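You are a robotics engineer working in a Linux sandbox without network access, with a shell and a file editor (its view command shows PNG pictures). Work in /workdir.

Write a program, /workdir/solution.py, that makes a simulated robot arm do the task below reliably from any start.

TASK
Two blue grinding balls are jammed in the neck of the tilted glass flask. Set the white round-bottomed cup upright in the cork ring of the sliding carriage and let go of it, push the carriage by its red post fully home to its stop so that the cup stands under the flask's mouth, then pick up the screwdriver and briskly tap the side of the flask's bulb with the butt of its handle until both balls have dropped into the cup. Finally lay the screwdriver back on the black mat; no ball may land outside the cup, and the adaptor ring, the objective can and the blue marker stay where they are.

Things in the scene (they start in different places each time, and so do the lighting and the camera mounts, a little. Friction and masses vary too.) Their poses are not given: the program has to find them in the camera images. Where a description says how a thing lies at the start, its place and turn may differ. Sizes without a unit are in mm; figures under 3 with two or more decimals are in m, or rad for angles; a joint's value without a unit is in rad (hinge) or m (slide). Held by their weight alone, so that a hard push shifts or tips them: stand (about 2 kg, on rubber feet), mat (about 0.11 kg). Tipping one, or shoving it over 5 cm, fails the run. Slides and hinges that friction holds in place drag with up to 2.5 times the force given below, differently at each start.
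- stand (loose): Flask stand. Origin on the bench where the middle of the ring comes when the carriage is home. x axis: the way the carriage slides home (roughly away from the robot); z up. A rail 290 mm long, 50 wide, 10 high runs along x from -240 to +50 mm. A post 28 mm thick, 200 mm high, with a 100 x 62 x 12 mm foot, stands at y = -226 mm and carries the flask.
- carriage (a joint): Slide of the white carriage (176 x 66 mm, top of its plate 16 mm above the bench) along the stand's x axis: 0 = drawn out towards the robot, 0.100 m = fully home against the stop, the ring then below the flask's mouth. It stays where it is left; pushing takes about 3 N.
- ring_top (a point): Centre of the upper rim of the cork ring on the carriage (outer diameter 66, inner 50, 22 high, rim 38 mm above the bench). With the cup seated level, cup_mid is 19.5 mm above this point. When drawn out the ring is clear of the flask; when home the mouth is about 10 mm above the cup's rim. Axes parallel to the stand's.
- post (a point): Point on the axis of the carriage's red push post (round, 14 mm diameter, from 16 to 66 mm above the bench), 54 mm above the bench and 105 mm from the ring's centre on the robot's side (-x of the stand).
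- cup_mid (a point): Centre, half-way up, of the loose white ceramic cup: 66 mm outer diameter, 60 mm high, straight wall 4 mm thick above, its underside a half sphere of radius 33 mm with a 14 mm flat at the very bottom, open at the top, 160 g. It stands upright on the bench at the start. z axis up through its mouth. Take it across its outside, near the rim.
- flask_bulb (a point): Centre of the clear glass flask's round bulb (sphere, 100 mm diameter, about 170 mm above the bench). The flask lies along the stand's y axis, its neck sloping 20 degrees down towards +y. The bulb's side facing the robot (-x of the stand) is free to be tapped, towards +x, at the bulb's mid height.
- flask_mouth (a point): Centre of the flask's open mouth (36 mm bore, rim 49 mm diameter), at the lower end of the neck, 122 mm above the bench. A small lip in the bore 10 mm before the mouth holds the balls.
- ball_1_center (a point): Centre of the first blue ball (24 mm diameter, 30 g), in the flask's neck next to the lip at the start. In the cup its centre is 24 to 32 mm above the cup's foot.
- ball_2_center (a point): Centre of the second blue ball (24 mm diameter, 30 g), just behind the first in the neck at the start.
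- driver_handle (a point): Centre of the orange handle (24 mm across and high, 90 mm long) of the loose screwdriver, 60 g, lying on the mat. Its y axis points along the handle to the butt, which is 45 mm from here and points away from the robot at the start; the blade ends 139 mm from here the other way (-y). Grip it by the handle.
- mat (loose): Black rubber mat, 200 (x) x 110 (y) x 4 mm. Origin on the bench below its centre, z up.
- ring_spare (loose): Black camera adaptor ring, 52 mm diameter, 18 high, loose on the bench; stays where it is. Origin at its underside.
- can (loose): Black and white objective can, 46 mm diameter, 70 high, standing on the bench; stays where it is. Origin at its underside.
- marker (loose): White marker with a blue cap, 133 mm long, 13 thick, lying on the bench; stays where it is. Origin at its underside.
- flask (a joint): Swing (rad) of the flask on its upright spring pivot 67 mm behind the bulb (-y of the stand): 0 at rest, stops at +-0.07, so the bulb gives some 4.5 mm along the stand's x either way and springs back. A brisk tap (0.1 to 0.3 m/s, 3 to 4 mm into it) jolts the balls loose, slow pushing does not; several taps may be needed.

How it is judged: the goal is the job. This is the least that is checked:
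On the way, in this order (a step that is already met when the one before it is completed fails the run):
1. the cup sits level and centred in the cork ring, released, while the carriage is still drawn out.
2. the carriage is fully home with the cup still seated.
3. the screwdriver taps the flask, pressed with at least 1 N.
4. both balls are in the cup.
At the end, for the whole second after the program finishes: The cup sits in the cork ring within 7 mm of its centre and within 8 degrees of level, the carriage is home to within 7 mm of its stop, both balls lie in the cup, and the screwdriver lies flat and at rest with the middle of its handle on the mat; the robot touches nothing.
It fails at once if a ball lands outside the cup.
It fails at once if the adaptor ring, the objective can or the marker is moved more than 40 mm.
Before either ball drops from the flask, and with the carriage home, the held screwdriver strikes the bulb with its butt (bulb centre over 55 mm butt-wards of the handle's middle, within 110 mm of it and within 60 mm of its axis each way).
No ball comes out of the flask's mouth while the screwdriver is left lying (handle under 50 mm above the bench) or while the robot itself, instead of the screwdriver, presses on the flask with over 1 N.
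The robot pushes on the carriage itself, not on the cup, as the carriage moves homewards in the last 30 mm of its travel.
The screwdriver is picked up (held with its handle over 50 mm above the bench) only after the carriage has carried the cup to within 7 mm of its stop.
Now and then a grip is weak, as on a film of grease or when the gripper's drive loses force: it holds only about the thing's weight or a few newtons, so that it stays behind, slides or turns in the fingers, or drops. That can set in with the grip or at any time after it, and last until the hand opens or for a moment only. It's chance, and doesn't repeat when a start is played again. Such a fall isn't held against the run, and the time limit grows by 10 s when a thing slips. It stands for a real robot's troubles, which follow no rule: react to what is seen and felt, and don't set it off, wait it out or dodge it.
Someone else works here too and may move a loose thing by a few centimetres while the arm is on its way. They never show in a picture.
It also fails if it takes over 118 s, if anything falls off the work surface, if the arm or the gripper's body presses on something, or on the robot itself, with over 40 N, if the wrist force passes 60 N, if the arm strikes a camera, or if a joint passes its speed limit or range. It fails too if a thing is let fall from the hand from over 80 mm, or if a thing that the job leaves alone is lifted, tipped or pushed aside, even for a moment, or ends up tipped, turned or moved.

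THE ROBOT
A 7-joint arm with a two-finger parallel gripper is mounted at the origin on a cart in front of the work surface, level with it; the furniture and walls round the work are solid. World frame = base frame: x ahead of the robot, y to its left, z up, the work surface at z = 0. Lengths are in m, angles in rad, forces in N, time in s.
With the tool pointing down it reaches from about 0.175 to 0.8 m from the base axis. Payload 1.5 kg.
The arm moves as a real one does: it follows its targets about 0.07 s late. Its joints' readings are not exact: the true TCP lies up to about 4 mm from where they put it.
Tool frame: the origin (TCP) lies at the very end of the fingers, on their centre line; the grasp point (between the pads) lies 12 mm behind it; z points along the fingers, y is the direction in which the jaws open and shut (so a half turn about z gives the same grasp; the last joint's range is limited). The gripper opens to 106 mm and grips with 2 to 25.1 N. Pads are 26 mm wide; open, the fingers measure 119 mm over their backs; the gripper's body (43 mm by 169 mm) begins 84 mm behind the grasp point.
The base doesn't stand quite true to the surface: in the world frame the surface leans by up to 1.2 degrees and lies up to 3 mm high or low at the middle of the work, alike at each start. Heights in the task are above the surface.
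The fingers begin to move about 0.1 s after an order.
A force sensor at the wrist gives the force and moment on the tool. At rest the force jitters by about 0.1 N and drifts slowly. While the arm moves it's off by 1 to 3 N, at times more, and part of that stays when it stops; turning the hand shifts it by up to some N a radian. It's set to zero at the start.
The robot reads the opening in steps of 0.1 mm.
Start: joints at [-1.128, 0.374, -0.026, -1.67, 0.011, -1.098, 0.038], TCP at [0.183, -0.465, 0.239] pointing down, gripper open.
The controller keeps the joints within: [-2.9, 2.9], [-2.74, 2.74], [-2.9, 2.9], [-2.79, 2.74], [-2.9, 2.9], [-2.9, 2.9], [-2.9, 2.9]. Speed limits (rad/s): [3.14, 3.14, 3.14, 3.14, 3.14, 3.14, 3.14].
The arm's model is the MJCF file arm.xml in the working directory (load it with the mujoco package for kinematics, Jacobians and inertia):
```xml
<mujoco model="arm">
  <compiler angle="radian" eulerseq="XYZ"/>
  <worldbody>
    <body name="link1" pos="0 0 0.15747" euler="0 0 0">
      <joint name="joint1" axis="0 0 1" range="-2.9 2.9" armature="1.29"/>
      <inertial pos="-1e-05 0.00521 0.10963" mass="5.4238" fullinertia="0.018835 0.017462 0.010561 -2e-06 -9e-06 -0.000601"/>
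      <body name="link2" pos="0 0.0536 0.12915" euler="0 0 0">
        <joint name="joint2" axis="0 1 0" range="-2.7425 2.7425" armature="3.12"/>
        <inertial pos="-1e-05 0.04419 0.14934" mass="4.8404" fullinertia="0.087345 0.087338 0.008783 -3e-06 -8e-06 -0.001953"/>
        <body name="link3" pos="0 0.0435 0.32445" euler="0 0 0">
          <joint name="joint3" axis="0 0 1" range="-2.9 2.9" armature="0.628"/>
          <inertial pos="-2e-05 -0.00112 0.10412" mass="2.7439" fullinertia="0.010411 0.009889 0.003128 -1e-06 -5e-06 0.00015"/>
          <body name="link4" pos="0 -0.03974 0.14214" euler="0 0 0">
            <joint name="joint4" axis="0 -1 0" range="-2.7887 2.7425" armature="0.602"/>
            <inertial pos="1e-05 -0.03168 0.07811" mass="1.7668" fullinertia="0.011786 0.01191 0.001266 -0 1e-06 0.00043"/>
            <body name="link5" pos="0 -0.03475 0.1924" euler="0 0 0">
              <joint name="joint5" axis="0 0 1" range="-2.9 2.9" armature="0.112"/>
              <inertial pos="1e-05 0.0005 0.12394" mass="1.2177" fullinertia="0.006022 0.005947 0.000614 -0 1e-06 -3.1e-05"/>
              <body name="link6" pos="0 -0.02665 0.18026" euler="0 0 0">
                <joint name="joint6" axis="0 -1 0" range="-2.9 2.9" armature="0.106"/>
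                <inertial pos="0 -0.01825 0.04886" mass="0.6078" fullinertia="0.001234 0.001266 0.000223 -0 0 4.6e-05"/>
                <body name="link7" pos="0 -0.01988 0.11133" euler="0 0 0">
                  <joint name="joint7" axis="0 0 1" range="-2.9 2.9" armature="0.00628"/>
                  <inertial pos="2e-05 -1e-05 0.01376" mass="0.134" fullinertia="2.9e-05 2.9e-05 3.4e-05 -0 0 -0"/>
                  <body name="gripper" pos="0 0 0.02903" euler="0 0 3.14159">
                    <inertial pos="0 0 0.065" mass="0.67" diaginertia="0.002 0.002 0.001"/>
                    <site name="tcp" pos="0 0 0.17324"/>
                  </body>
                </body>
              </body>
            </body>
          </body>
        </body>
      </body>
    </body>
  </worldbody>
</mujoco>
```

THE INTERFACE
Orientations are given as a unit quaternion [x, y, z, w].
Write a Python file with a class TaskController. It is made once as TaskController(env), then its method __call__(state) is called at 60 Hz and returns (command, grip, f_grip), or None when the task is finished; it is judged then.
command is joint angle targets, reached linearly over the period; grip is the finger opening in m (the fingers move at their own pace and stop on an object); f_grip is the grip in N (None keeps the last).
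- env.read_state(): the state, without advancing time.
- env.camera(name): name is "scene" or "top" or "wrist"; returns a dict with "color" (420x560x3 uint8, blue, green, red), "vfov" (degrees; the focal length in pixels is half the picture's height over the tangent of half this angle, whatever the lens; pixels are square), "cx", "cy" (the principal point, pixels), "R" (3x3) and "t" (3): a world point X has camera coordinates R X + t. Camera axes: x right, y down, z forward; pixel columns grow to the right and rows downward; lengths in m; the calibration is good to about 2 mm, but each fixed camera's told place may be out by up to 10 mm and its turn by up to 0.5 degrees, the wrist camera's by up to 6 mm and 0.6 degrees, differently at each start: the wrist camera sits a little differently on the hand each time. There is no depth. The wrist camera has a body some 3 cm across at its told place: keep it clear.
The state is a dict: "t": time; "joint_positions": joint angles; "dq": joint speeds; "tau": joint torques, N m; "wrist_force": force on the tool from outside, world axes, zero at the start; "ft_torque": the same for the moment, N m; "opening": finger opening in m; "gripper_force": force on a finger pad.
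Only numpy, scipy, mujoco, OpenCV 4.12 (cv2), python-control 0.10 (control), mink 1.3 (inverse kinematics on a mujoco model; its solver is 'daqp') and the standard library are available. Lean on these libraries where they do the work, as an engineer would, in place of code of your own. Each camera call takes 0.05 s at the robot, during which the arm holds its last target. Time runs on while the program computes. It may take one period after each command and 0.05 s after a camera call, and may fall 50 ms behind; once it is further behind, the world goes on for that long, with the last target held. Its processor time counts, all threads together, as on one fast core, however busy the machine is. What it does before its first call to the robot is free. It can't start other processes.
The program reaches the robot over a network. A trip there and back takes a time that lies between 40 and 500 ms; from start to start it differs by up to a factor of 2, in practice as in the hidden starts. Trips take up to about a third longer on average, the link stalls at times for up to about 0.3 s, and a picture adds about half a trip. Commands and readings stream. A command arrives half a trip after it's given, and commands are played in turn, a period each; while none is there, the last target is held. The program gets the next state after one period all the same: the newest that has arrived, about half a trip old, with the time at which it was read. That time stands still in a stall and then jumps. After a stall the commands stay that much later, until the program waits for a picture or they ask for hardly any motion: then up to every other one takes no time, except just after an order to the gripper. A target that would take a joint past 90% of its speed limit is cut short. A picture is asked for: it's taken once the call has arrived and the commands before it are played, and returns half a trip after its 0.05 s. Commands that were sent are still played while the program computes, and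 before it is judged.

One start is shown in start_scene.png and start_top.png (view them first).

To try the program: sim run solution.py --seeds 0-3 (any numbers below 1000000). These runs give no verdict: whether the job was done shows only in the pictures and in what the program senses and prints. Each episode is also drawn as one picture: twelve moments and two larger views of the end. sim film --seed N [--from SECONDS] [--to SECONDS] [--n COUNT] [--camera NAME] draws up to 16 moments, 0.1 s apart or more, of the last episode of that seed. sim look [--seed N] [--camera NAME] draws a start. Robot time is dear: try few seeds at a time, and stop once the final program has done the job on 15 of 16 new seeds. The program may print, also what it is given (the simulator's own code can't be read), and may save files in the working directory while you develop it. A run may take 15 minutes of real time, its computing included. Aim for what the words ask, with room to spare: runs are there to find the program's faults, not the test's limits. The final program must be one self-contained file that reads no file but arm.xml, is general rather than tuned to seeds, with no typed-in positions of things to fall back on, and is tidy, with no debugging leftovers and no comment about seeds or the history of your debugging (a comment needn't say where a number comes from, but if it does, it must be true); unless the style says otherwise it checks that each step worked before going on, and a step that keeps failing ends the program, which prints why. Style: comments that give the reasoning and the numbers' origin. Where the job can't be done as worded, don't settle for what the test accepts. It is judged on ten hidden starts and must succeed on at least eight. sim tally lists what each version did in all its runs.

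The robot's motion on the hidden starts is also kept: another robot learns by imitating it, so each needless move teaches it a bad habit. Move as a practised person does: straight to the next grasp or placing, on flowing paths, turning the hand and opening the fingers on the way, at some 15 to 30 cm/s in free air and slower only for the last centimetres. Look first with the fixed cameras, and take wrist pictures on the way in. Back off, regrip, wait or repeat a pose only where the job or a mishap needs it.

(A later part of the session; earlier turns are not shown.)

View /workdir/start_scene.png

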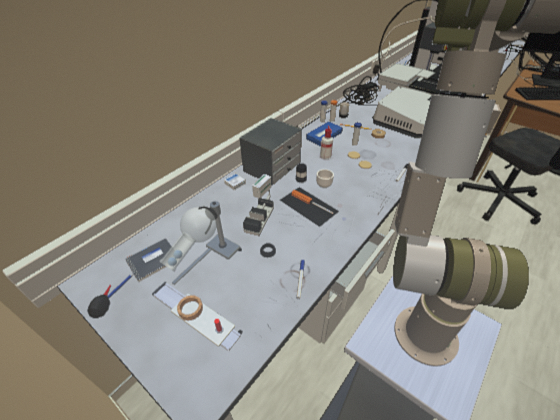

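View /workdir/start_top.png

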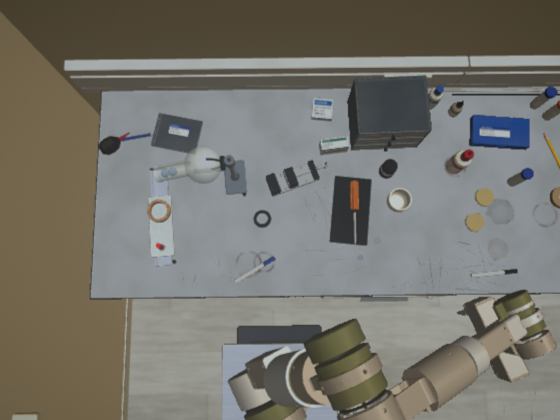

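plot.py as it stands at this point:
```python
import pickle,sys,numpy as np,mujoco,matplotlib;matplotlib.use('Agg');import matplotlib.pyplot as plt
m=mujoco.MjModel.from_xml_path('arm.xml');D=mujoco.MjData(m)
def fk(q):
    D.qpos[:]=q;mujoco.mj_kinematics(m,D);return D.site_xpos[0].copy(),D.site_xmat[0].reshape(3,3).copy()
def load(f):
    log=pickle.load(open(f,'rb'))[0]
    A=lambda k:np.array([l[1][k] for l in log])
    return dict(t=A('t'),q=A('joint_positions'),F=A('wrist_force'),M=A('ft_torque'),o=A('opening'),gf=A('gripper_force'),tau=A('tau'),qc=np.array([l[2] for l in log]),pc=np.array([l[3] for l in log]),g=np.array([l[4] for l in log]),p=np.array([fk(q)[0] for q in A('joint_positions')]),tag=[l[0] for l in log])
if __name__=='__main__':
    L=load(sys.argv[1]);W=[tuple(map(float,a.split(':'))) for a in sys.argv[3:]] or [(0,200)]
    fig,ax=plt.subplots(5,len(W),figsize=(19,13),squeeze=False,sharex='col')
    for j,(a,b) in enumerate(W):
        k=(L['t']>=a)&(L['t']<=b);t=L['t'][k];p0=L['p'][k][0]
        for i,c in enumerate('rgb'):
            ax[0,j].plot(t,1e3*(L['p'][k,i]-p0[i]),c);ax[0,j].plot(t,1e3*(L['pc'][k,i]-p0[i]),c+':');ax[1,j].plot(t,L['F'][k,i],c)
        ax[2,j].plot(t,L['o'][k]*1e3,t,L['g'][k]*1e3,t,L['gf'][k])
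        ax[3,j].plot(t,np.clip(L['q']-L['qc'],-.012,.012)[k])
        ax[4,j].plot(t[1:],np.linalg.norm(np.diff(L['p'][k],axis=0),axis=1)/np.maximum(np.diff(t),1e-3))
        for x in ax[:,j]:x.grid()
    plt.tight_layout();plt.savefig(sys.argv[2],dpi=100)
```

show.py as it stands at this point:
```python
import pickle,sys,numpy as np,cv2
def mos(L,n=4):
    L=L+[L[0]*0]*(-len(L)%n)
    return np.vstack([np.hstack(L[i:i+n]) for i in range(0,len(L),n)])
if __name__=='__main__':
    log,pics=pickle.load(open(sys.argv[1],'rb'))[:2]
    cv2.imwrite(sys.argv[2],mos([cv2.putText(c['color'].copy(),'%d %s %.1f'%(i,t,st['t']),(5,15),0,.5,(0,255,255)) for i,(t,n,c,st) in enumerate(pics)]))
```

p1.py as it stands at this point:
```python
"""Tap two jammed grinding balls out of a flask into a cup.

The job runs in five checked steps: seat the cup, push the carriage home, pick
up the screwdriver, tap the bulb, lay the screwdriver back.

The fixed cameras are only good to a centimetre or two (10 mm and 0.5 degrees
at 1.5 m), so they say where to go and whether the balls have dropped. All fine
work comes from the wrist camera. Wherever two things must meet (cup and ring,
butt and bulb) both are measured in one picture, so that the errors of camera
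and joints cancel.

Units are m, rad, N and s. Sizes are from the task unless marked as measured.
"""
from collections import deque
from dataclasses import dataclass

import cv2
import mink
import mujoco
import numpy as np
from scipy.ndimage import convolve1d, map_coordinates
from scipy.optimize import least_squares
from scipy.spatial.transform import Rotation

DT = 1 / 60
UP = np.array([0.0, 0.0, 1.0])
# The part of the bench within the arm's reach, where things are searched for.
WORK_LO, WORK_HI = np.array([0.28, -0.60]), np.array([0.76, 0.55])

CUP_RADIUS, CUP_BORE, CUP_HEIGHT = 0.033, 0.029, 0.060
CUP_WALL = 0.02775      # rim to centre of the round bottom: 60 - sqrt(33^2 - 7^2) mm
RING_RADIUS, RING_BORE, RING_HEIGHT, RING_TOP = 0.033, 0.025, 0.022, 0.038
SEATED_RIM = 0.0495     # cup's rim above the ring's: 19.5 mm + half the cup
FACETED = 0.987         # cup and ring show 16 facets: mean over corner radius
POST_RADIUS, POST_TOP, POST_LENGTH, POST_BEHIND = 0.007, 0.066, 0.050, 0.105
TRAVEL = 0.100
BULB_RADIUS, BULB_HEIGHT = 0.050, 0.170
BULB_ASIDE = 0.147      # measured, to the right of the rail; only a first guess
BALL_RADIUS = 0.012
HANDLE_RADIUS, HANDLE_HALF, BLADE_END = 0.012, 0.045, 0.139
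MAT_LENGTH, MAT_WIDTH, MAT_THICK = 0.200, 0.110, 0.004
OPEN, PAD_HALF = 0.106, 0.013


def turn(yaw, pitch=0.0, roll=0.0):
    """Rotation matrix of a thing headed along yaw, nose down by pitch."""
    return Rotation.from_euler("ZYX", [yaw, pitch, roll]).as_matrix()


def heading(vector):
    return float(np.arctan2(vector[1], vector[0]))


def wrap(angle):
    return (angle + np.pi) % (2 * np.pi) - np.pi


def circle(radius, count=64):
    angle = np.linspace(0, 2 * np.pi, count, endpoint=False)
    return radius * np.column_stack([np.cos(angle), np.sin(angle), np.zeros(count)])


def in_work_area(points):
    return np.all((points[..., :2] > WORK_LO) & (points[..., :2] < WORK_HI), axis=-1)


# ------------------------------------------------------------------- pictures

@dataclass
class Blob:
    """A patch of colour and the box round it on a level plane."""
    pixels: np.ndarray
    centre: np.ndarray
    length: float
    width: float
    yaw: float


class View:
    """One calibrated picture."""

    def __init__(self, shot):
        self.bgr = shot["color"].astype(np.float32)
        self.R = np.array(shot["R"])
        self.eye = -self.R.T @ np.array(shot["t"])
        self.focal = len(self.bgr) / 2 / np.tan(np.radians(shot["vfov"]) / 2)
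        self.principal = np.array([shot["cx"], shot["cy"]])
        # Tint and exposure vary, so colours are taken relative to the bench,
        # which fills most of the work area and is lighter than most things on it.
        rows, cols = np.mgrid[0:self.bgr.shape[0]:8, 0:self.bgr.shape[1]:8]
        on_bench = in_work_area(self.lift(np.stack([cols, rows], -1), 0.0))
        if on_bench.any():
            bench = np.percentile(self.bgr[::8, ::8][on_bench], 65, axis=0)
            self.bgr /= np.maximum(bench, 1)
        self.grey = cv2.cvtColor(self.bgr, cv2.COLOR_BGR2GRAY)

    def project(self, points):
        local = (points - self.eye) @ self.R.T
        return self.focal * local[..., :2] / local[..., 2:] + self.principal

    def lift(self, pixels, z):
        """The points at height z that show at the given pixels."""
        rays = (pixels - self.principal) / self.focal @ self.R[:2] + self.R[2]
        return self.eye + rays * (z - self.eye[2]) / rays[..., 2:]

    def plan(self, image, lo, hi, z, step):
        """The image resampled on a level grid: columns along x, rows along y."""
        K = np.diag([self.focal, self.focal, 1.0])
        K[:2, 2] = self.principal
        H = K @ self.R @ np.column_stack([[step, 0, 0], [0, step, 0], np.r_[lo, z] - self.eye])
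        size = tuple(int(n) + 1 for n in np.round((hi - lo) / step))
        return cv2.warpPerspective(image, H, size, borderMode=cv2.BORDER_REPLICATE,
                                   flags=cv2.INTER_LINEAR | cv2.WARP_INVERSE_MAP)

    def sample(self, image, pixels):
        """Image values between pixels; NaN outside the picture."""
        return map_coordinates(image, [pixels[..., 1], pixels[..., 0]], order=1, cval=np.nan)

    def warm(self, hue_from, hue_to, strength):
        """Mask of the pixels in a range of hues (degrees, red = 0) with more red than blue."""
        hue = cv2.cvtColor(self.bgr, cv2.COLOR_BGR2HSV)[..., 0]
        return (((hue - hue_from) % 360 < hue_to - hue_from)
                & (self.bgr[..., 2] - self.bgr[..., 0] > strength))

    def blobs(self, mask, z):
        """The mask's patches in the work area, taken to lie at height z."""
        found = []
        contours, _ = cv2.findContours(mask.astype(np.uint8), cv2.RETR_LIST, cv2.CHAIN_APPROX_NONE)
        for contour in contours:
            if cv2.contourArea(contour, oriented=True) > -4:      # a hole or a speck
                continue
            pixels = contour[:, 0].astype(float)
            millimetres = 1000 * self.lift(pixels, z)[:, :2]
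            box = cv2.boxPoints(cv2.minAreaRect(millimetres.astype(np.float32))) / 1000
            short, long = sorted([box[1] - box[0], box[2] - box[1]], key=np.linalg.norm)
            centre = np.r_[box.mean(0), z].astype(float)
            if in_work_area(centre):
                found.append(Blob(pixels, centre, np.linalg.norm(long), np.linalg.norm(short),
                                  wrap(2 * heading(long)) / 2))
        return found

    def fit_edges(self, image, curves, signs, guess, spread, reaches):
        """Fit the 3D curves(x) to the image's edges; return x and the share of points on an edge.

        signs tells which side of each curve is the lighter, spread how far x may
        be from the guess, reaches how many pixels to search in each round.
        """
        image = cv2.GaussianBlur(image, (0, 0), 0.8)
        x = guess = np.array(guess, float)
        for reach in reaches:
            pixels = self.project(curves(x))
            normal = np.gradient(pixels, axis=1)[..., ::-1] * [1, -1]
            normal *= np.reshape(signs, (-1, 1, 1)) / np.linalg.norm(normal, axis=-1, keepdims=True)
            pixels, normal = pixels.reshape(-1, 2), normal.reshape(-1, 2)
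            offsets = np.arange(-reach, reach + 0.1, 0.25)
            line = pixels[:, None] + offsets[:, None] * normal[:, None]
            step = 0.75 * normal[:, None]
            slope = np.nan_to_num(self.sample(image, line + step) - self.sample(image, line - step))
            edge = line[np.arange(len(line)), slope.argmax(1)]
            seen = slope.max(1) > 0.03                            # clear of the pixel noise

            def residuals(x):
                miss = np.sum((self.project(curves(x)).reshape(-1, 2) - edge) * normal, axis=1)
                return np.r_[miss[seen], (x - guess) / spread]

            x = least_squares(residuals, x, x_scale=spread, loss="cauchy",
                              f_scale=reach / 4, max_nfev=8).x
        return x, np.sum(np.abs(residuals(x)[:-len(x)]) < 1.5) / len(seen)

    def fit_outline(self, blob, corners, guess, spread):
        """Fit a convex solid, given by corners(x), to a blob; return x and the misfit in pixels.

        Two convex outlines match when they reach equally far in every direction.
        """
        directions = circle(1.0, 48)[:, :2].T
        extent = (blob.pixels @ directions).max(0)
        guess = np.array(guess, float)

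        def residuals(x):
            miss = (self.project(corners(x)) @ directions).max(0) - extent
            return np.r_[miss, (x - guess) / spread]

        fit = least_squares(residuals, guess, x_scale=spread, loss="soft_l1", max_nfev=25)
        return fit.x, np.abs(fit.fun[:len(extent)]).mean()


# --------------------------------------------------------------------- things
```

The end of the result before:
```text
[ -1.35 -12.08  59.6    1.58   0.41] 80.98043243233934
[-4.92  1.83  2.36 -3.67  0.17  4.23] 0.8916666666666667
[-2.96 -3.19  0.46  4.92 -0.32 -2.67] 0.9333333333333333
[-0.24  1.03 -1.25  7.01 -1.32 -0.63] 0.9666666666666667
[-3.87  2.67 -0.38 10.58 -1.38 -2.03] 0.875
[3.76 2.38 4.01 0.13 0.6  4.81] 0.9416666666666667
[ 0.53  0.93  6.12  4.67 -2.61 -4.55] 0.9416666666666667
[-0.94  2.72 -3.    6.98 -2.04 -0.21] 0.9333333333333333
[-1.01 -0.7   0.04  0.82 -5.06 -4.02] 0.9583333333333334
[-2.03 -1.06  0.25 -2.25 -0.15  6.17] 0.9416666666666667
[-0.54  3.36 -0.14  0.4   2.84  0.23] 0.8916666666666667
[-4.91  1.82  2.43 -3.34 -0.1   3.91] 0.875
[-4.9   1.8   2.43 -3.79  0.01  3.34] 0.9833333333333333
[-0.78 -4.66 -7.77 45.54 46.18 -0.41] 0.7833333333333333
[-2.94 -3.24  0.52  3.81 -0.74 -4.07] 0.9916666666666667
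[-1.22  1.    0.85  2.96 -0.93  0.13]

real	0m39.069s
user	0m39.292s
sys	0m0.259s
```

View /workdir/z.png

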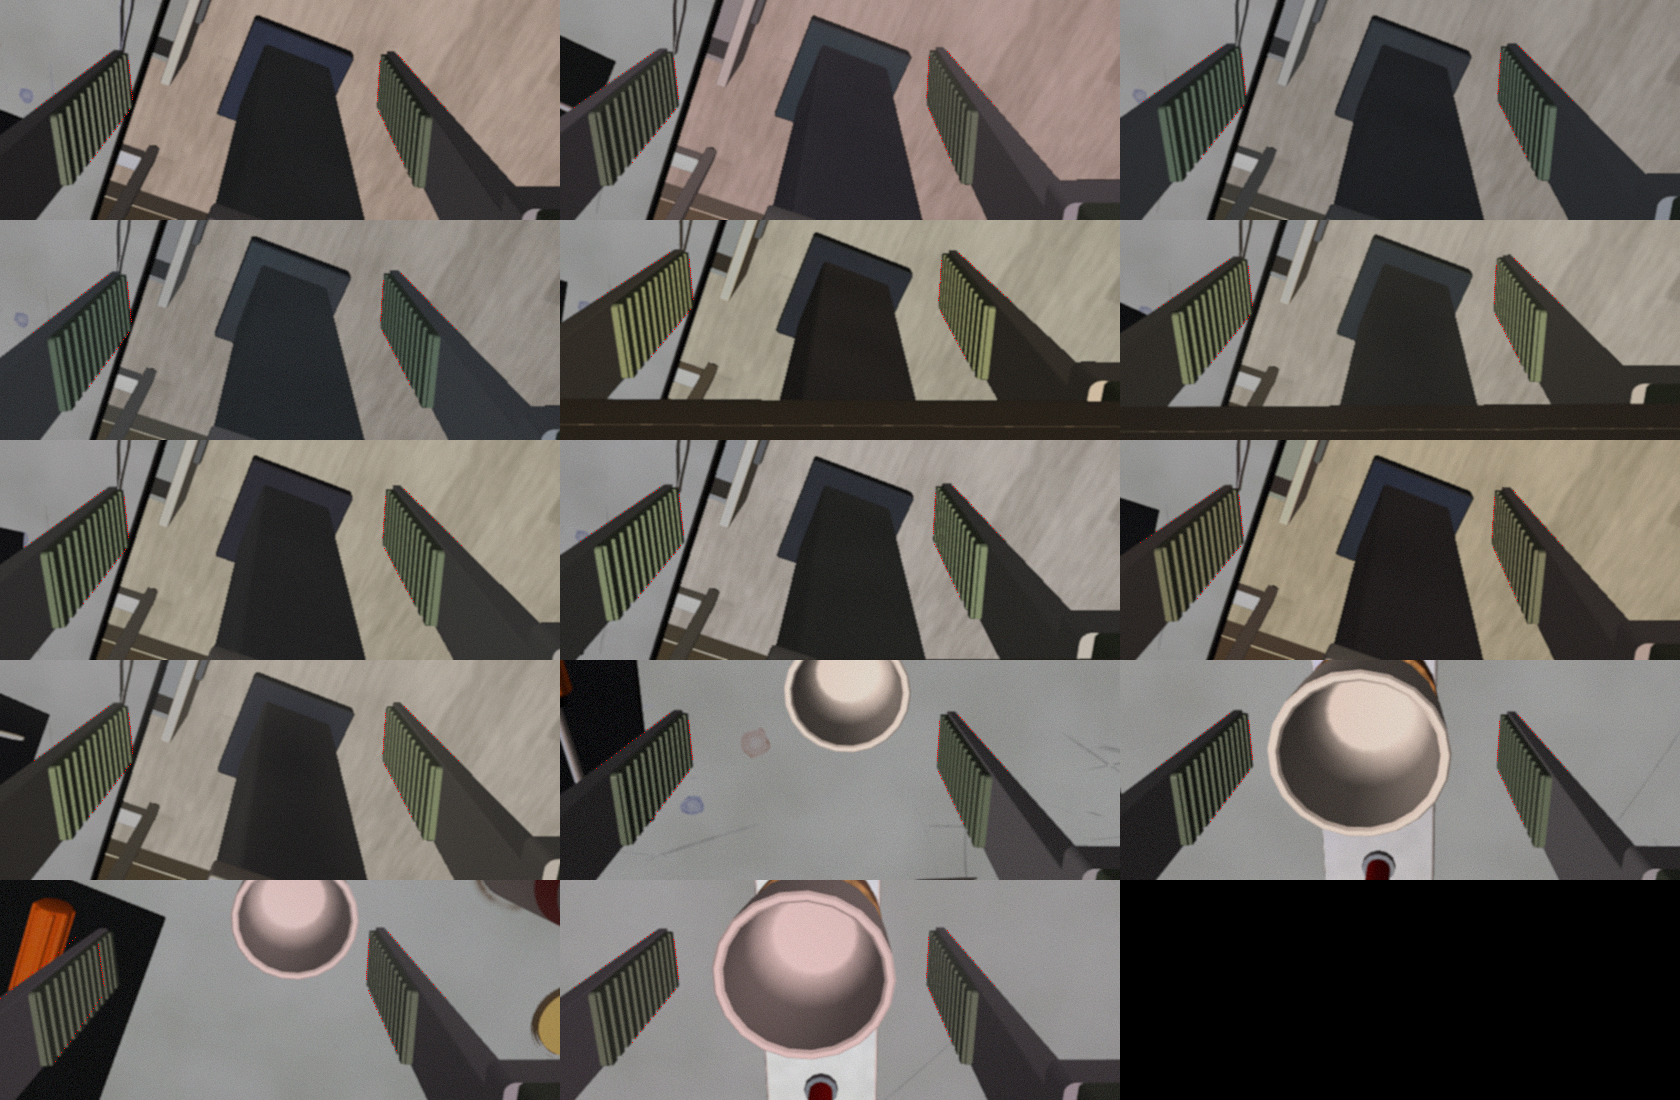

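```bash
cd /workdir; python - <<'E'
s=open('p1.py').read()
a=s.index('    def warm(');b=s.index('    def blobs(')
s=s[:a]+'''    def coloured(self, hue_from, hue_to, saturation):
        """Mask of the pixels in a range of hues (degrees, red = 0); near-black ones have none."""
        h, s, v = cv2.split(self.hsv)
        return ((h - hue_from) % 360 < hue_to - hue_from) & (s > saturation) & (s * v > 0.13)

'''+s[b:]
s=s.replace("cv2.COLOR_BGR2GRAY)\n","cv2.COLOR_BGR2GRAY)\n        self.hsv = cv2.cvtColor(self.bgr, cv2.COLOR_BGR2HSV)\n")
open('p1.py','w').write(s)
E
cat > p2.py <<'E'

@dataclass
class Pose:
    """A place and a turn; x is the way the thing points, z its up."""
    at: np.ndarray
    R: np.ndarray

    def __mul__(self, other):
        return Pose(self.point(other.at), self.R @ other.R)

    def inverse(self):
        return Pose(-self.R.T @ self.at, self.R.T)

    def point(self, local):
        return self.at + np.asarray(local) @ self.R.T

    @property
    def yaw(self):
        return heading(self.R[:, 0])

    @property
    def pitch(self):
        return float(-np.arcsin(self.R[2, 0]))


def find_fingers(view, hand):
    """Where the fully open hand appears to be, or None if the fit is implausible."""
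    # Three silhouette lines of the right finger (pad's tip, pad's rear, finger's
    # front) in mm, measured by a joint fit to wrist pictures.
    right = np.array([[[-9, -53, 1.35], [9, -53, 1.35]],
                      [[-12.1, -53, 40], [-12.1, -53, 5]],
                      [[13, -59.6, 4], [13.4, -61.2, 50]]]) / 1000
    ends = np.concatenate([right, right[:, ::-1] * [1, -1, 1]])
    lines = np.linspace(ends[:, 0], ends[:, 1], 20, axis=1)

    def pose(x):
        return hand * Pose(x[:3], turn(*x[3:]))

    x, share = view.fit_edges(view.grey, lambda x: pose(x).point(lines), [1] * 6, np.zeros(6),
                              [0.003] * 3 + [0.005] * 3, (20, 8, 3))
    plausible = share > 0.7 and np.abs(x[:3]).max() < 0.009 and np.abs(x[3:]).max() < 0.02
    return pose(x) if plausible else None


def cup_template(eye, step):
    """How an upright cup looks in its rim's plane from eye (relative to the rim's centre).

    Faces that look up are light and upright walls dark; the bench is 1.
    """
    grid = np.arange(-round(0.042 / step), round(0.042 / step) + 1) * step
    start = np.stack(np.meshgrid(grid, grid), -1)[..., None, :]
    depth = np.linspace(0, CUP_HEIGHT, 21)
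    along_ray = start + (start - eye[:2]) / eye[2] * depth[:, None]
    in_bowl = np.maximum(depth - CUP_WALL, 0)
    radius = np.sqrt(np.sum(along_ray ** 2, -1) + in_bowl ** 2)
    inside = 0.55 + 0.7 * np.minimum(in_bowl[np.argmax(radius > CUP_BORE, -1)] / CUP_BORE, 1)
    outside = np.where((radius < CUP_RADIUS).any(-1), 0.6, 1.0)
    shade = np.select([radius[..., 0] < CUP_BORE, radius[..., 0] < CUP_RADIUS], [inside, 1.25], outside)
    return cv2.GaussianBlur(shade.astype(np.float32), (0, 0), 0.8)


def match_cup(view, near, half):
    """Best (correlation, rim centre) of an upright cup within +-half of a rim centre."""
    step = 0.002
    template = cup_template(view.eye - near, step)
    border = half + step * (len(template) // 2)
    plan = view.plan(view.grey, near[:2] - border, near[:2] + border, near[2], step)
    _, score, _, cell = cv2.minMaxLoc(cv2.matchTemplate(plan, template, cv2.TM_CCOEFF_NORMED))
    return score, np.r_[near[:2] - half + step * np.array(cell), near[2]]


def spot_cup(top):
    """Rim centre of the cup standing anywhere on the bench, or None."""
    # The slant of the view changes along the bench, so each strip has its own template.
    strips = 6
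    half = (WORK_HI - WORK_LO) / [2, 2 * strips]
    matches = [match_cup(top, np.r_[WORK_LO + half * [1, 2 * i + 1], CUP_HEIGHT], half)
               for i in range(strips)]
    for score, rim in sorted(matches, key=lambda match: -match[0]):
        # The cork ring matches fairly well too, but its rim is far from white.
        white = np.median(top.sample(top.bgr[..., 0], top.project(rim + circle(0.031)))) > 0.75
        if score > 0.55 and white:
            return rim
    return None


def find_cup(view, near, half):
    """Pose of the cup's rim in a wrist picture, or None."""
    rim = FACETED * (CUP_RADIUS + CUP_BORE) / 2
    unit = circle(1.0)

    def pose(x):
        return Pose(x[:3], turn(0, x[3], x[4]))

    def edges(x):
        # The lip is rounded, so its apparent half width x[5] depends on the light.
        return pose(x).point([unit * (rim - x[5]), unit * (rim + x[5])])

    _, start = match_cup(view, near, half)
    x, share = view.fit_edges(view.grey, edges, [-1, 1], [*start, 0, 0, 0.0017],
                              [0.01, 0.01, 0.01, 0.03, 0.03, 0.0001], (14, 6, 3, 2))
    return pose(x) if share > 0.65 else None


def ring_blobs(view, z):
    """Cork-coloured patches as wide as the ring, even if the cup hides half of it."""
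    cork = cv2.morphologyEx(view.coloured(12, 48, 0.33).astype(np.uint8), cv2.MORPH_CLOSE, np.ones((3, 3)))
    return [blob for blob in view.blobs(cork, z) if 0.052 < blob.length < 0.078 and blob.width > 0.034]


def post_blobs(view, z):
    return [blob for blob in view.blobs(view.coloured(-15, 12, 0.45), z) if 0.007 < blob.width < 0.022]


def spot_carriage(top):
    """Pose of the ring's rim with the stand's axes, or None: the one ring with a red post behind it."""
    pairs = [(ring.centre, ring.centre - post.centre)
             for ring in ring_blobs(top, RING_TOP - RING_HEIGHT / 4)
             for post in post_blobs(top, POST_TOP - POST_LENGTH / 3)]
    for centre, axis in pairs:
        if axis[0] > 0 and abs(np.hypot(*axis[:2]) - POST_BEHIND) < 0.012:
            return Pose(np.r_[centre[:2], RING_TOP], turn(heading(axis)))
    return None


def find_ring(view, z):
    """Centre of the ring's rim in a wrist picture taken from about straight above, or None."""
    # From there the outline is the top outer edge (bevelled by some 1.5 mm) and
    # the bottom inner edge. Cork is darkest, against the white plate, in blue.
    edges = np.array([circle(FACETED * RING_RADIUS) - 0.0015 * UP,
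                      circle(FACETED * RING_BORE) - RING_HEIGHT * UP])
    for blob in ring_blobs(view, z):
        centre, _ = cv2.minEnclosingCircle((1000 * view.lift(blob.pixels, z)[:, :2]).astype(np.float32))
        x, share = view.fit_edges(view.bgr[..., 0], lambda x: x + edges, [-1, 1],
                                  [centre[0] / 1000, centre[1] / 1000, z], [0.01] * 3, (8, 3, 2))
        if share > 0.5:
            return x
    return None


def find_post(view, near):
    """Centre of the post's top in a wrist picture, or None."""
    corners = np.vstack([circle(POST_RADIUS, 24), circle(POST_RADIUS, 24) - 0.046 * UP])
    for blob in post_blobs(view, near[2]):
        if np.linalg.norm(blob.centre - near) < 0.06:
            x, misfit = view.fit_outline(blob, lambda x: x + corners, blob.centre, [0.05, 0.05, 0.0003])
            if misfit < 2.5:
                return x
    return None


def handle_blobs(view, z):
    found = view.blobs(view.coloured(10, 38, 0.58), z)
    return sorted((blob for blob in found if 0.055 < blob.length < 0.125 and 0.016 < blob.width < 0.038),
                  key=lambda blob: abs(blob.length - 2 * HANDLE_HALF))


def butt_heading(view, blob):
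    """The way the butt points: away from the end where the blade's thin line shows."""
    along = np.linspace(-HANDLE_HALF - 0.008, -0.100, 20)
    across = np.linspace(-0.012, 0.012, 25)
    grid = np.stack([*np.meshgrid(along, across), np.zeros((len(across), len(along)))], -1)

    def blade_contrast(yaw):
        strip = view.sample(view.grey, view.project(Pose(blob.centre, turn(yaw)).point(grid)))
        strip = strip[:, np.isfinite(strip).all(0)]
        unlike_sides = np.minimum(np.abs(strip - strip[0]), np.abs(strip - strip[-1]))
        return np.median(unlike_sides[6:-6].max(0)) if strip.size else 0.0

    return wrap(max(blob.yaw, blob.yaw + np.pi, key=blade_contrast))


def spot_driver(view):
    """Rough pose of the lying screwdriver's handle, x towards the butt, or None."""
    for blob in handle_blobs(view, MAT_THICK + HANDLE_RADIUS):
        return Pose(blob.centre, turn(butt_heading(view, blob)))
    return None


def find_driver(view, near, held):
    """Pose of the handle, lying or held, in a wrist picture, or None. near tells which end is which."""
    # Stations along the handle and their radii; the butt's 3 mm bevel is measured.
    stations = [(-HANDLE_HALF, HANDLE_RADIUS), (HANDLE_HALF - 0.003, HANDLE_RADIUS),
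                (HANDLE_HALF, HANDLE_RADIUS - 0.003)]
    corners = np.vstack([np.roll(circle(radius, 24), 1, axis=1) + [x, 0, 0] for x, radius in stations])

    def pose(x):
        return Pose(x[:3], turn(x[3], x[4]))

    def solid(x):
        # The flutes change the apparent thickness x[5] as the handle rolls.
        return pose(x).point(corners * [1, x[5], x[5]])

    for blob in handle_blobs(view, near.at[2]):
        yaw = near.yaw + wrap(2 * (blob.yaw - near.yaw)) / 2
        x, misfit = view.fit_outline(blob, solid, [*blob.centre, yaw, 0, 1],
                                     [0.05, 0.05, 0.005, 0.5, 0.3 if held else 0.003, 0.03])
        if misfit < 2:
            return pose(x)
    return None


def find_bulb(view, near):
    """Centre of the bulb from the near side of its outline in a wrist picture, or None."""
    angle = np.linspace(-0.9, 0.9, 60)[:, None]

    def outline(x):
        centre = near.point([x[0], x[1], 0])
        distance = np.linalg.norm(centre - view.eye)
        sight = (centre - view.eye) / distance
        side = np.cross(near.R[:, 0], sight)
        side /= np.linalg.norm(side)
        sine = BULB_RADIUS / distance
        arc = np.cos(angle) * np.cross(side, sight) + np.sin(angle) * side
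        return (centre + BULB_RADIUS * (arc * np.sqrt(1 - sine ** 2) - sight * sine))[None]

    # The glass only darkens towards its edge by about a tenth. Capping the
    # contrast lets that long faint arc outvote short strong edges behind it.
    smooth = cv2.GaussianBlur(view.grey, (0, 0), 1.2)
    shifts = np.mgrid[-0.03:0.03:0.001, -0.036:0.036:0.003].reshape(2, -1).T
    arc = outline([0, 0])[0, ::2]
    outward = (arc - near.at) * 0.001 / BULB_RADIUS
    arcs = arc + (shifts @ near.R[:, :2].T)[:, None]
    contrast = (view.sample(smooth, view.project(arcs + outward))
                - view.sample(smooth, view.project(arcs - outward)))
    start = shifts[np.nansum(np.clip(contrast, -0.06, 0.06), axis=1).argmax()]
    x, share = view.fit_edges(view.grey, outline, [1], start, [0.01, 0.01], (4, 2))
    return near.point([x[0], x[1], 0]) if share > 0.4 else None


# ------------------------------------------------------------------------ arm
E
cat > a.py <<'E'
import pickle,glob,time
exec(open('p1.py').read()+open('p2.py').read())
from plot import fk
from show import mos
np.set_printoptions(precision=1,suppress=True,linewidth=170)
FL=np.diag([1.,-1,-1])
def hand(st): p,R=fk(st['joint_positions']);return Pose(p,R@FL)
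for f in sorted(glob.glob('d/g_*.pkl')):
    d=pickle.load(open(f,'rb'));t=time.time();v=View(d['top']);c=spot_carriage(v);h=spot_driver(v)
    print(spot_cup(v)*1e3,c.at*1e3,round(np.degrees(c.yaw),1),h.at*1e3,round(np.degrees(h.yaw)),find_fingers(View(d['wrist']),hand(d['st'])) is not None,time.time()-t)
fe,fo=View.fit_edges,View.fit_outline
def a(s,*k):
    t=time.time();r=fe(s,*k);print('      e',r[0]*1e3,round(r[1],2),round(time.time()-t,3));return r
def b(s,*k):
    t=time.time();r=fo(s,*k);print('      o',r[0]*1e3,round(r[1],2),round(time.time()-t,3));return r
View.fit_edges=a;View.fit_outline=b
for f in sorted(glob.glob('d/s_*')):
    P=pickle.load(open(f,'rb'))[1]
    v=View(P[13][2]);mount=hand(P[13][3]).inverse()*Pose(v.eye,v.R.T)
    v=View(P[5][2]);cam=Pose(v.eye,v.R.T);true=find_fingers(v,cam*mount.inverse()).inverse()*cam
    def W(i):
        v=View(P[i][2]);h=Pose(v.eye,v.R.T)*mount.inverse();c=h*true;v.eye=c.at;v.R=c.R.T;print(P[i][0],h.at*1e3);return v,h
    top=View(P[0][2]);car=spot_carriage(top)
    v,h=W(1);c=find_cup(v,spot_cup(top),.05)
    v,h=W(2);find_cup(v,c.at,.02)
    v,h=W(3);c=find_cup(v,h.at+.022*UP,.014);print((h.inverse()*c).at*1e3);r=find_ring(v,.038)
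    for i in(5,6):v,h=W(i);find_cup(v,r+SEATED_RIM*UP,.014)
    for i in(6,7,8):v,h=W(i);p=find_post(v,r-car.R[:,0]*.105+.028*UP);print(np.hypot(*(r-p)[:2]),heading(r-p),car.yaw)
    v,h=W(9);p2=find_post(v,p+car.R[:,0]*.1);print(np.hypot(*(p2-p)[:2]),heading(p2-p))
    for i in (10,13): v,h=W(i);d=find_driver(v,spot_driver(top),False)
    v,h=W(14);d=find_driver(v,h*Pose(.008*UP,np.eye(3)),True);print((h.inverse()*d).at*1e3)
    S=Pose(p2,turn(heading(p2-p)))*Pose(np.array([.105,0,-.066]),np.eye(3));bb=find_bulb(v,S*Pose(np.array([0,-.147,.17]),np.eye(3)));print(bb is not None and S.inverse().point(bb)*1e3)
E
python a.py
```

```text
[ 486.  -346.3   60. ] [528.9 377.3  38. ] -0.4 [ 533.  -156.7   16. ] 6 True 0.06763982772827148
[ 590.  -382.3   60. ] [528.8 317.6  38. ] 16.0 [ 505.  -236.2   16. ] -6 True 0.051849365234375
[ 528. -454.   60.] [490.7 326.8  38. ] 8.9 [ 612.9 -275.    16. ] 1 True 0.049160003662109375
[ 490. -414.   60.] [517.8 340.6  38. ] -3.2 [ 575.9 -241.6   16. ] -1 True 0.0522923469543457
[ 540. -454.   60.] [514.4 320.9  38. ] 2.5 [ 548.5 -189.2   16. ] 13 True 0.05001997947692871
[ 494.  -382.3   60. ] [540.1 338.5  38. ] -2.1 [ 526.7 -185.3   16. ] -3 True 0.047312259674072266
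[ 548. -432.   60.] [516.2 319.5  38. ] 4.3 [ 527.1 -177.6   16. ] 1 True 0.04858112335205078
[ 526. -436.   60.] [489.3 322.8  38. ] 2.8 [ 515.4 -144.2   16. ] 6 True 0.04758477210998535
[ 516.  -402.3   60. ] [479.4 310.9  38. ] 12.7 [ 525.4 -207.9   16. ] -3 True 0.04607248306274414
[ 466. -434.   60.] [518.9 318.   38. ] 12.5 [ 536.9 -248.6   16. ] 6 True 0.04541754722595215
      e [-2.9  3.2 -0.5  4.3  0.8  3.4] 0.99 0.014
cup_hover [ 589.5 -379.1   96.3]
      e [ 599.2 -400.5   58.7   50.6  -29.9    1.6] 1.0 0.015
cup_down [ 593.9 -397.3   35.8]
      e [ 599.1 -400.3   58.6   50.6  -18.3    1.7] 0.99 0.016
ring_back [482.5 304.  103.1]
      e [485.8 305.  125.8  38.5 -27.5   1.8] 0.99 0.015
[ 3.4  0.  22.8]
      e [540.4 305.   31.7] 1.0 0.008
released [536.7 308.1  51.9]
      e [540.6 305.9  76.9  40.6 -14.9   1.7] 0.95 0.016
above [536.9 308.5 106.9]
      e [540.8 305.8  76.9  40.4  -9.6   1.6] 0.98 0.014
above [536.9 308.5 106.9]
      o [435.5 275.3  54.2] 0.93 0.005
0.10896442966247775 0.276146736756355 0.2786771682645042
post_hi [405.8 270.5 111.5]
      o [439.6 276.5  59.2] 1.7 0.004
0.10467353835198764 0.276216233663667 0.2786771682645042
post_lo [401.9 268.8  40.4]
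      o [437.7 276.9  51.8] 0.72 0.004
0.10642593592574376 0.26722329619540114 0.2786771682645042
home [519.9 305.1  39.7]
      o [537.7 307.3  51.6] 0.54 0.004
0.10445524738609606 0.29464515282112297
handle [ 504.8 -234.9   70.5]
      o [ 508.2 -252.9    2.3 -127.2   -0.1 1041.2] 0.26 0.006
handle_down [ 511.2 -249.6    3.5]
      o [ 507.7 -251.     4.9 -129.1    0.  1076.4] 0.28 0.01
bulb [546.2 165.3 159.8]
      o [ 544.7  165.4  163.5  262.5 -118.8  984.2] 0.61 0.008
[-1.5  0.6  3.7]
      e [ -6.2 -13.6] 0.75 0.008
[  -6.2 -160.6  170. ]
      e [-4.9 -1.9 -2.4 -4.3 -0.6 -2.9] 0.98 0.015
cup_hover [ 485.8 -344.3   98.4]
      e [ 493.3 -358.5   60.5   24.8    0.9    1.6] 1.0 0.016
cup_down [ 486.5 -358.9   35.9]
      e [ 493.3 -358.4   60.3   20.3   -3.5    1.7] 0.91 0.017
ring_back [480.6 377.7 103.7]
      e [486.2 377.6 128.3  23.5  13.8   1.7] 0.92 0.02
[ 5.6  0.1 24.6]
      e [522.5 372.5  31.6] 0.9 0.009
released [518.9 369.6  49.8]
      e [525.1 372.9  77.8   4.5  14.7   1.6] 0.92 0.02
above [519.5 369.1 106.4]
      e [525.2 372.8  78.4   4.   28.6   1.6] 1.0 0.015
above [519.5 369.1 106.4]
      o [415.6 375.3  53.2] 0.94 0.005
0.10698776355186981 -0.026233470429216074 -0.007323501083256476
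post_hi [381.7 375.4 111.2]
      o [419.6 375.2  59.1] 1.5 0.004
0.10293513493507671 -0.025691960677364383 -0.007323501083256476
post_lo [378.9 373.6  40.3]
      o [418.4 376.   52.1] 0.66 0.005
0.10417786939164989 -0.03291284116681052 -0.007323501083256476
home [486.5 371.   39.9]
      o [504.5 373.8  51.8] 0.48 0.005
0.08611948085373454 -0.024851924102035943
handle [ 533.  -156.1   70.4]
      o [ 519.  -161.4    0.2  111.9   -0.2 1065.7] 0.29 0.005
handle_down [ 522.8 -164.1    2.3]
      o [ 519.3 -161.1    3.8  110.5   -0.2 1072.5] 0.35 0.009
bulb [485.  229.3 159.9]
      o [ 482.8  230.   159.9  -33.6  -58.3 1008.4] 0.5 0.009
[-2.2  0.7  0. ]
      e [ 4.  -5.5] 0.95 0.009
[   4.  -152.5  170. ]
```

```bash
cd /workdir; python plot.py d/s_1176.pkl z.png 11.5:15 17.5:24; cat >> a.py <<'E'
    print('=====')
    v,h=W(3);zz=c6=None
    v.fit_edges(v.bgr[...,0],lambda x:np.r_[x[:2],.028]+np.array([circle(x[2]),circle(x[3])-.022*UP]),[-1,1],[*r[:2],.033,.025],[.01]*4,(8,3,2))
    for i in (10,13):
        v,h=W(i);bl=handle_blobs(v,.015)[0]
        def sol(x):
            st=[(.045-x[3],x[4]),(.045-x[5],x[4]),(.045,x[6])]
            return Pose(np.r_[x[:2],.015],turn(x[2],.02)).point(np.vstack([np.roll(circle(r_,24),1,axis=1)+[x_,0,0] for x_,r_ in st]))
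        v.fit_outline(bl,sol,[*bl.centre[:2],bl.yaw,.084,.012,.003,.009],[.05,.05,.5,.01,.01,.002,.002])
    print('=====')
E
python a.py | sed -n '/=====/,/=====/p'
python - <<'E'
import pickle
exec(open('/workdir/p1.py').read())
P=pickle.load(open('/workdir/d/s_1176.pkl','rb'))[1]
t,s=View(P[15][2]),View(P[16][2])
cv2.imwrite('/workdir/z2.png',cv2.resize(np.hstack([P[15][2]['color'][60:220,260:500],P[16][2]['color'][100:260,220:400]]),None,fx=4,fy=4,interpolation=cv2.INTER_CUBIC))
E
```

View /workdir/z.png

View /workdir/z2.png

```text
=====
ring_back [482.5 304.  103.1]
      e [540.1 304.9  32.8  25.4] 1.0 0.01
handle [ 504.8 -234.9   70.5]
      o [ 509.1 -252.5 -128.1   84.2   11.8    2.7    9.5] 0.23 0.006
handle_down [ 511.2 -249.6    3.5]
      o [ 509.1 -252.2 -127.1   83.3   12.     2.3    9.6] 0.2 0.013
=====
=====
ring_back [480.6 377.7 103.7]
      e [522.2 372.5  32.7  25.2] 0.91 0.011
handle [ 533.  -156.1   70.4]
      o [ 521.5 -162.3  113.3   83.5   11.9    2.1    9.1] 0.24 0.006
handle_down [ 522.8 -164.1    2.3]
      o [ 521.2 -162.   112.6   82.6   11.9    2.2    9.6] 0.3 0.011
=====
```

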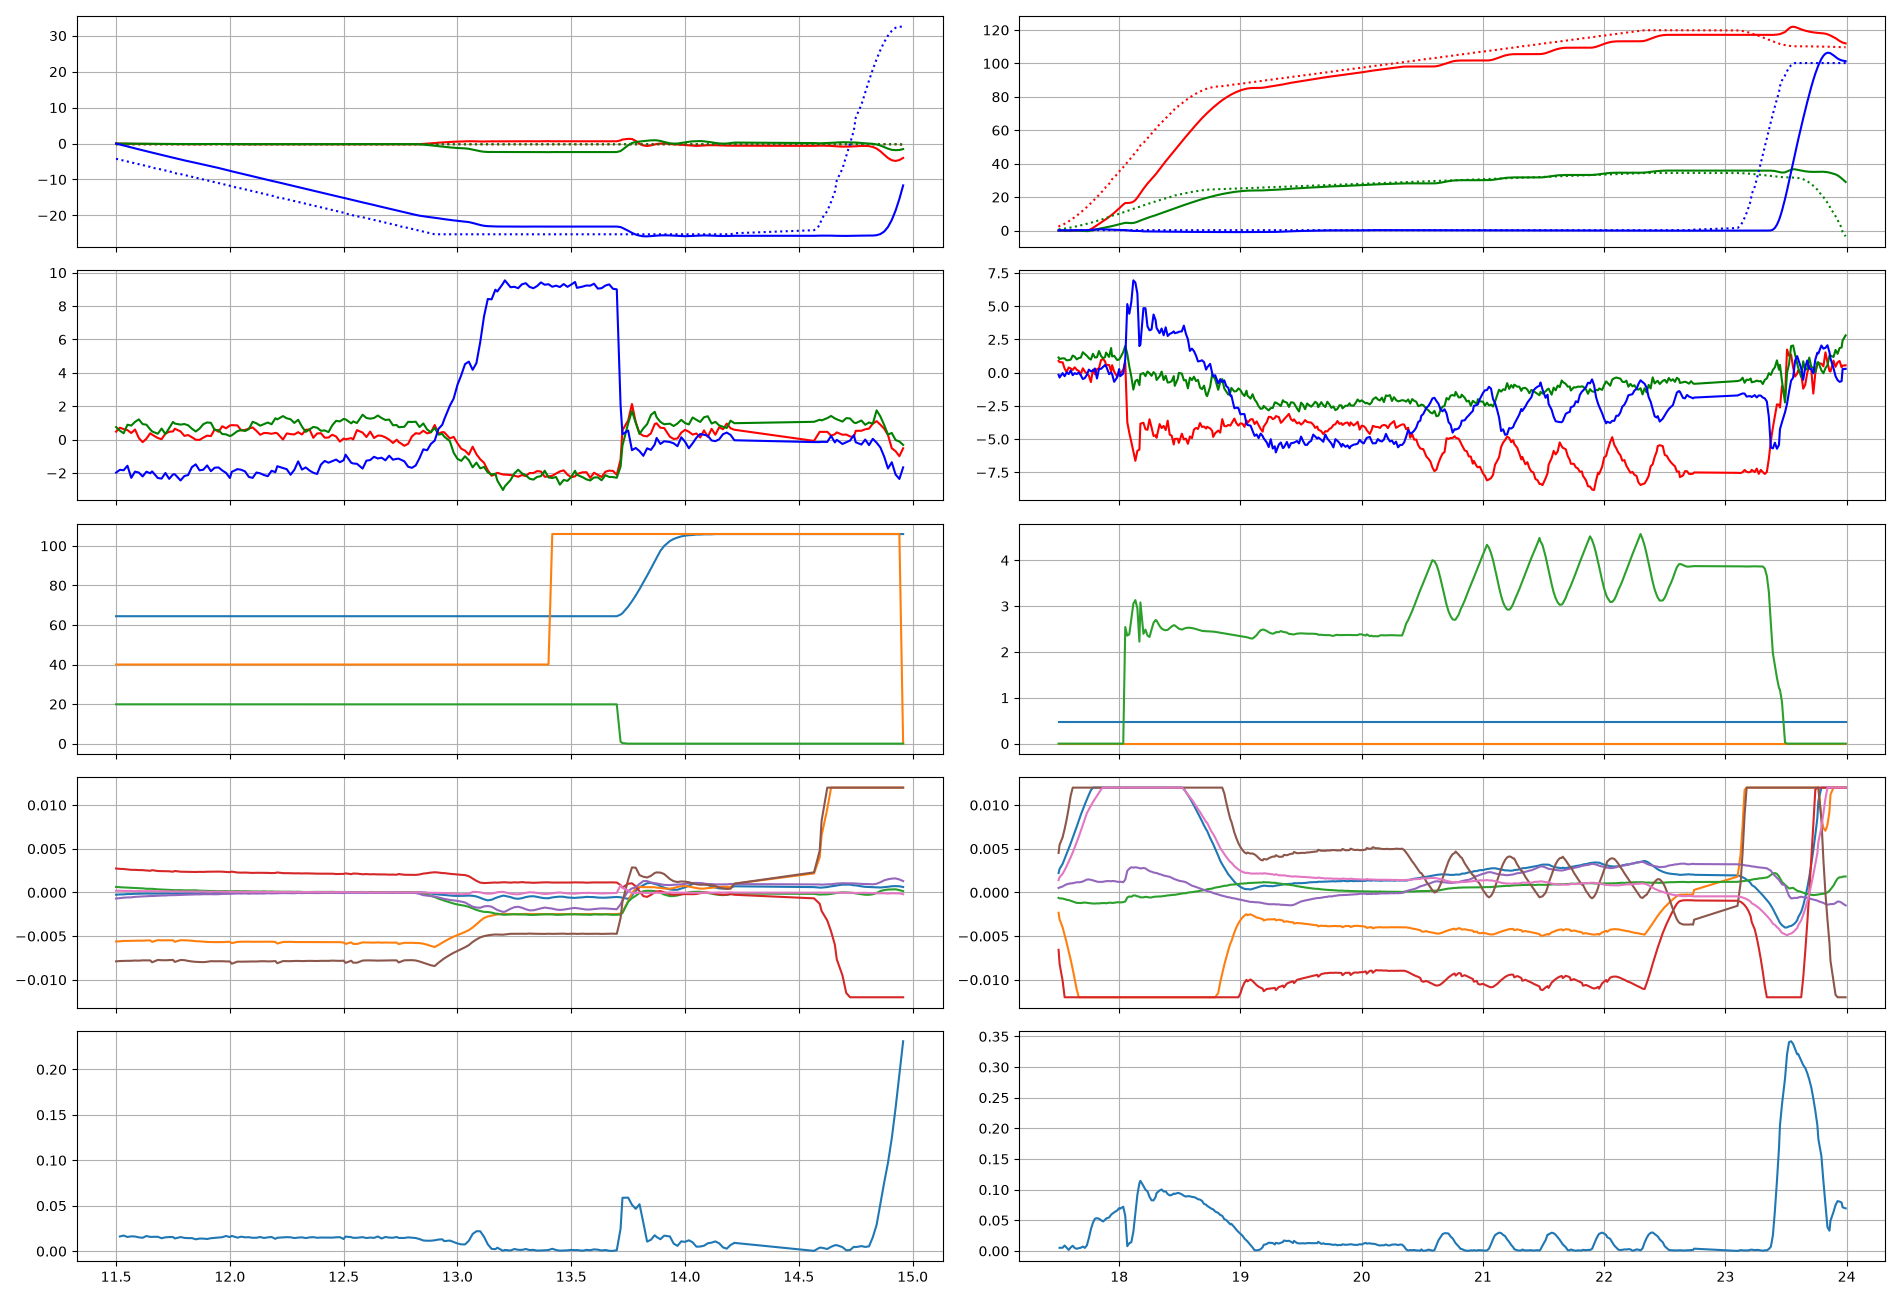

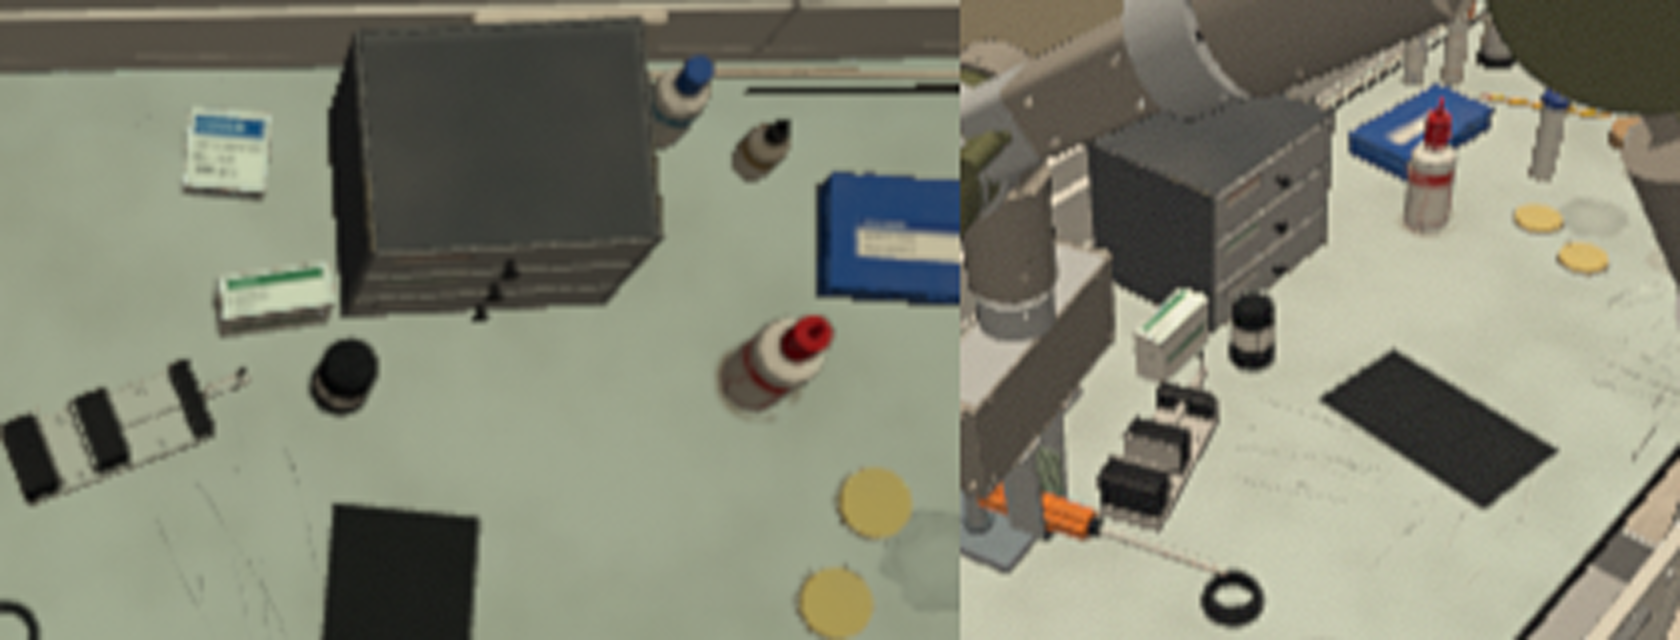

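```bash
cd /workdir; cat >> a.py <<'E'
    for i in (6,7,8):
        v,h=W(i)
        for bl in v.blobs((v.grey<.45),-.005):
            if .007<bl.width<.02 and bl.length<.02: print('FOOT',Pose(r,turn(heading(r-p))).inverse().point(bl.centre)*1e3,bl.length,bl.width)
P=pickle.load(open('d/s_1176.pkl','rb'))[1]
t,s=View(P[15][2]),View(P[16][2])
for a_,b_ in [((813,333),(1440,103)),((790,355),(1433,158)),((375,250),(1213,200)),((660,237),(1333,118)),((510,270),(1286,182))]:
    u=np.array([260,60])+np.array(a_)/4;w=np.array([220,100])+(np.array(b_)-[960,0])/4
    z=min(np.arange(0,.3,.002),key=lambda z:np.linalg.norm(t.lift(u,z)-s.lift(w,z)));print('TRI',t.lift(u,z)*1e3,s.lift(w,z)*1e3)
E
python a.py | grep -E 'FOOT|TRI'
```

```text
FOOT [-148.6  -32.6  -36.7] 0.0130817685 0.00957629
FOOT [-51.5 -24.2 -36.7] 0.018982306 0.007163764
FOOT [-147.7  -32.2  -36.7] 0.011299504 0.009403713
FOOT [-106.4   -0.7  -36.7] 0.014586911 0.0090591125
FOOT [-147.8  -32.4  -36.7] 0.012129975 0.009770216
FOOT [-108.8    1.   -36.7] 0.016973883 0.014694978
FOOT [-144.   -32.9  -36.6] 0.011162729 0.009581142
FOOT [-143.5  -32.5  -36.6] 0.011992494 0.009404338
FOOT [-143.   -32.4  -36.6] 0.012114817 0.009803246
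TRI [ 645.2 -505.6  156. ] [ 652.  -501.1  156. ]
TRI [ 647.8 -514.8   86. ] [ 656.1 -510.6   86. ]
TRI [ 706.7 -212.4  158. ] [ 709.7 -210.5  158. ]
TRI [ 713.5 -406.2  156. ] [ 716.4 -405.   156. ]
TRI [ 697.9 -308.   136. ] [ 698.4 -306.7  136. ]
```

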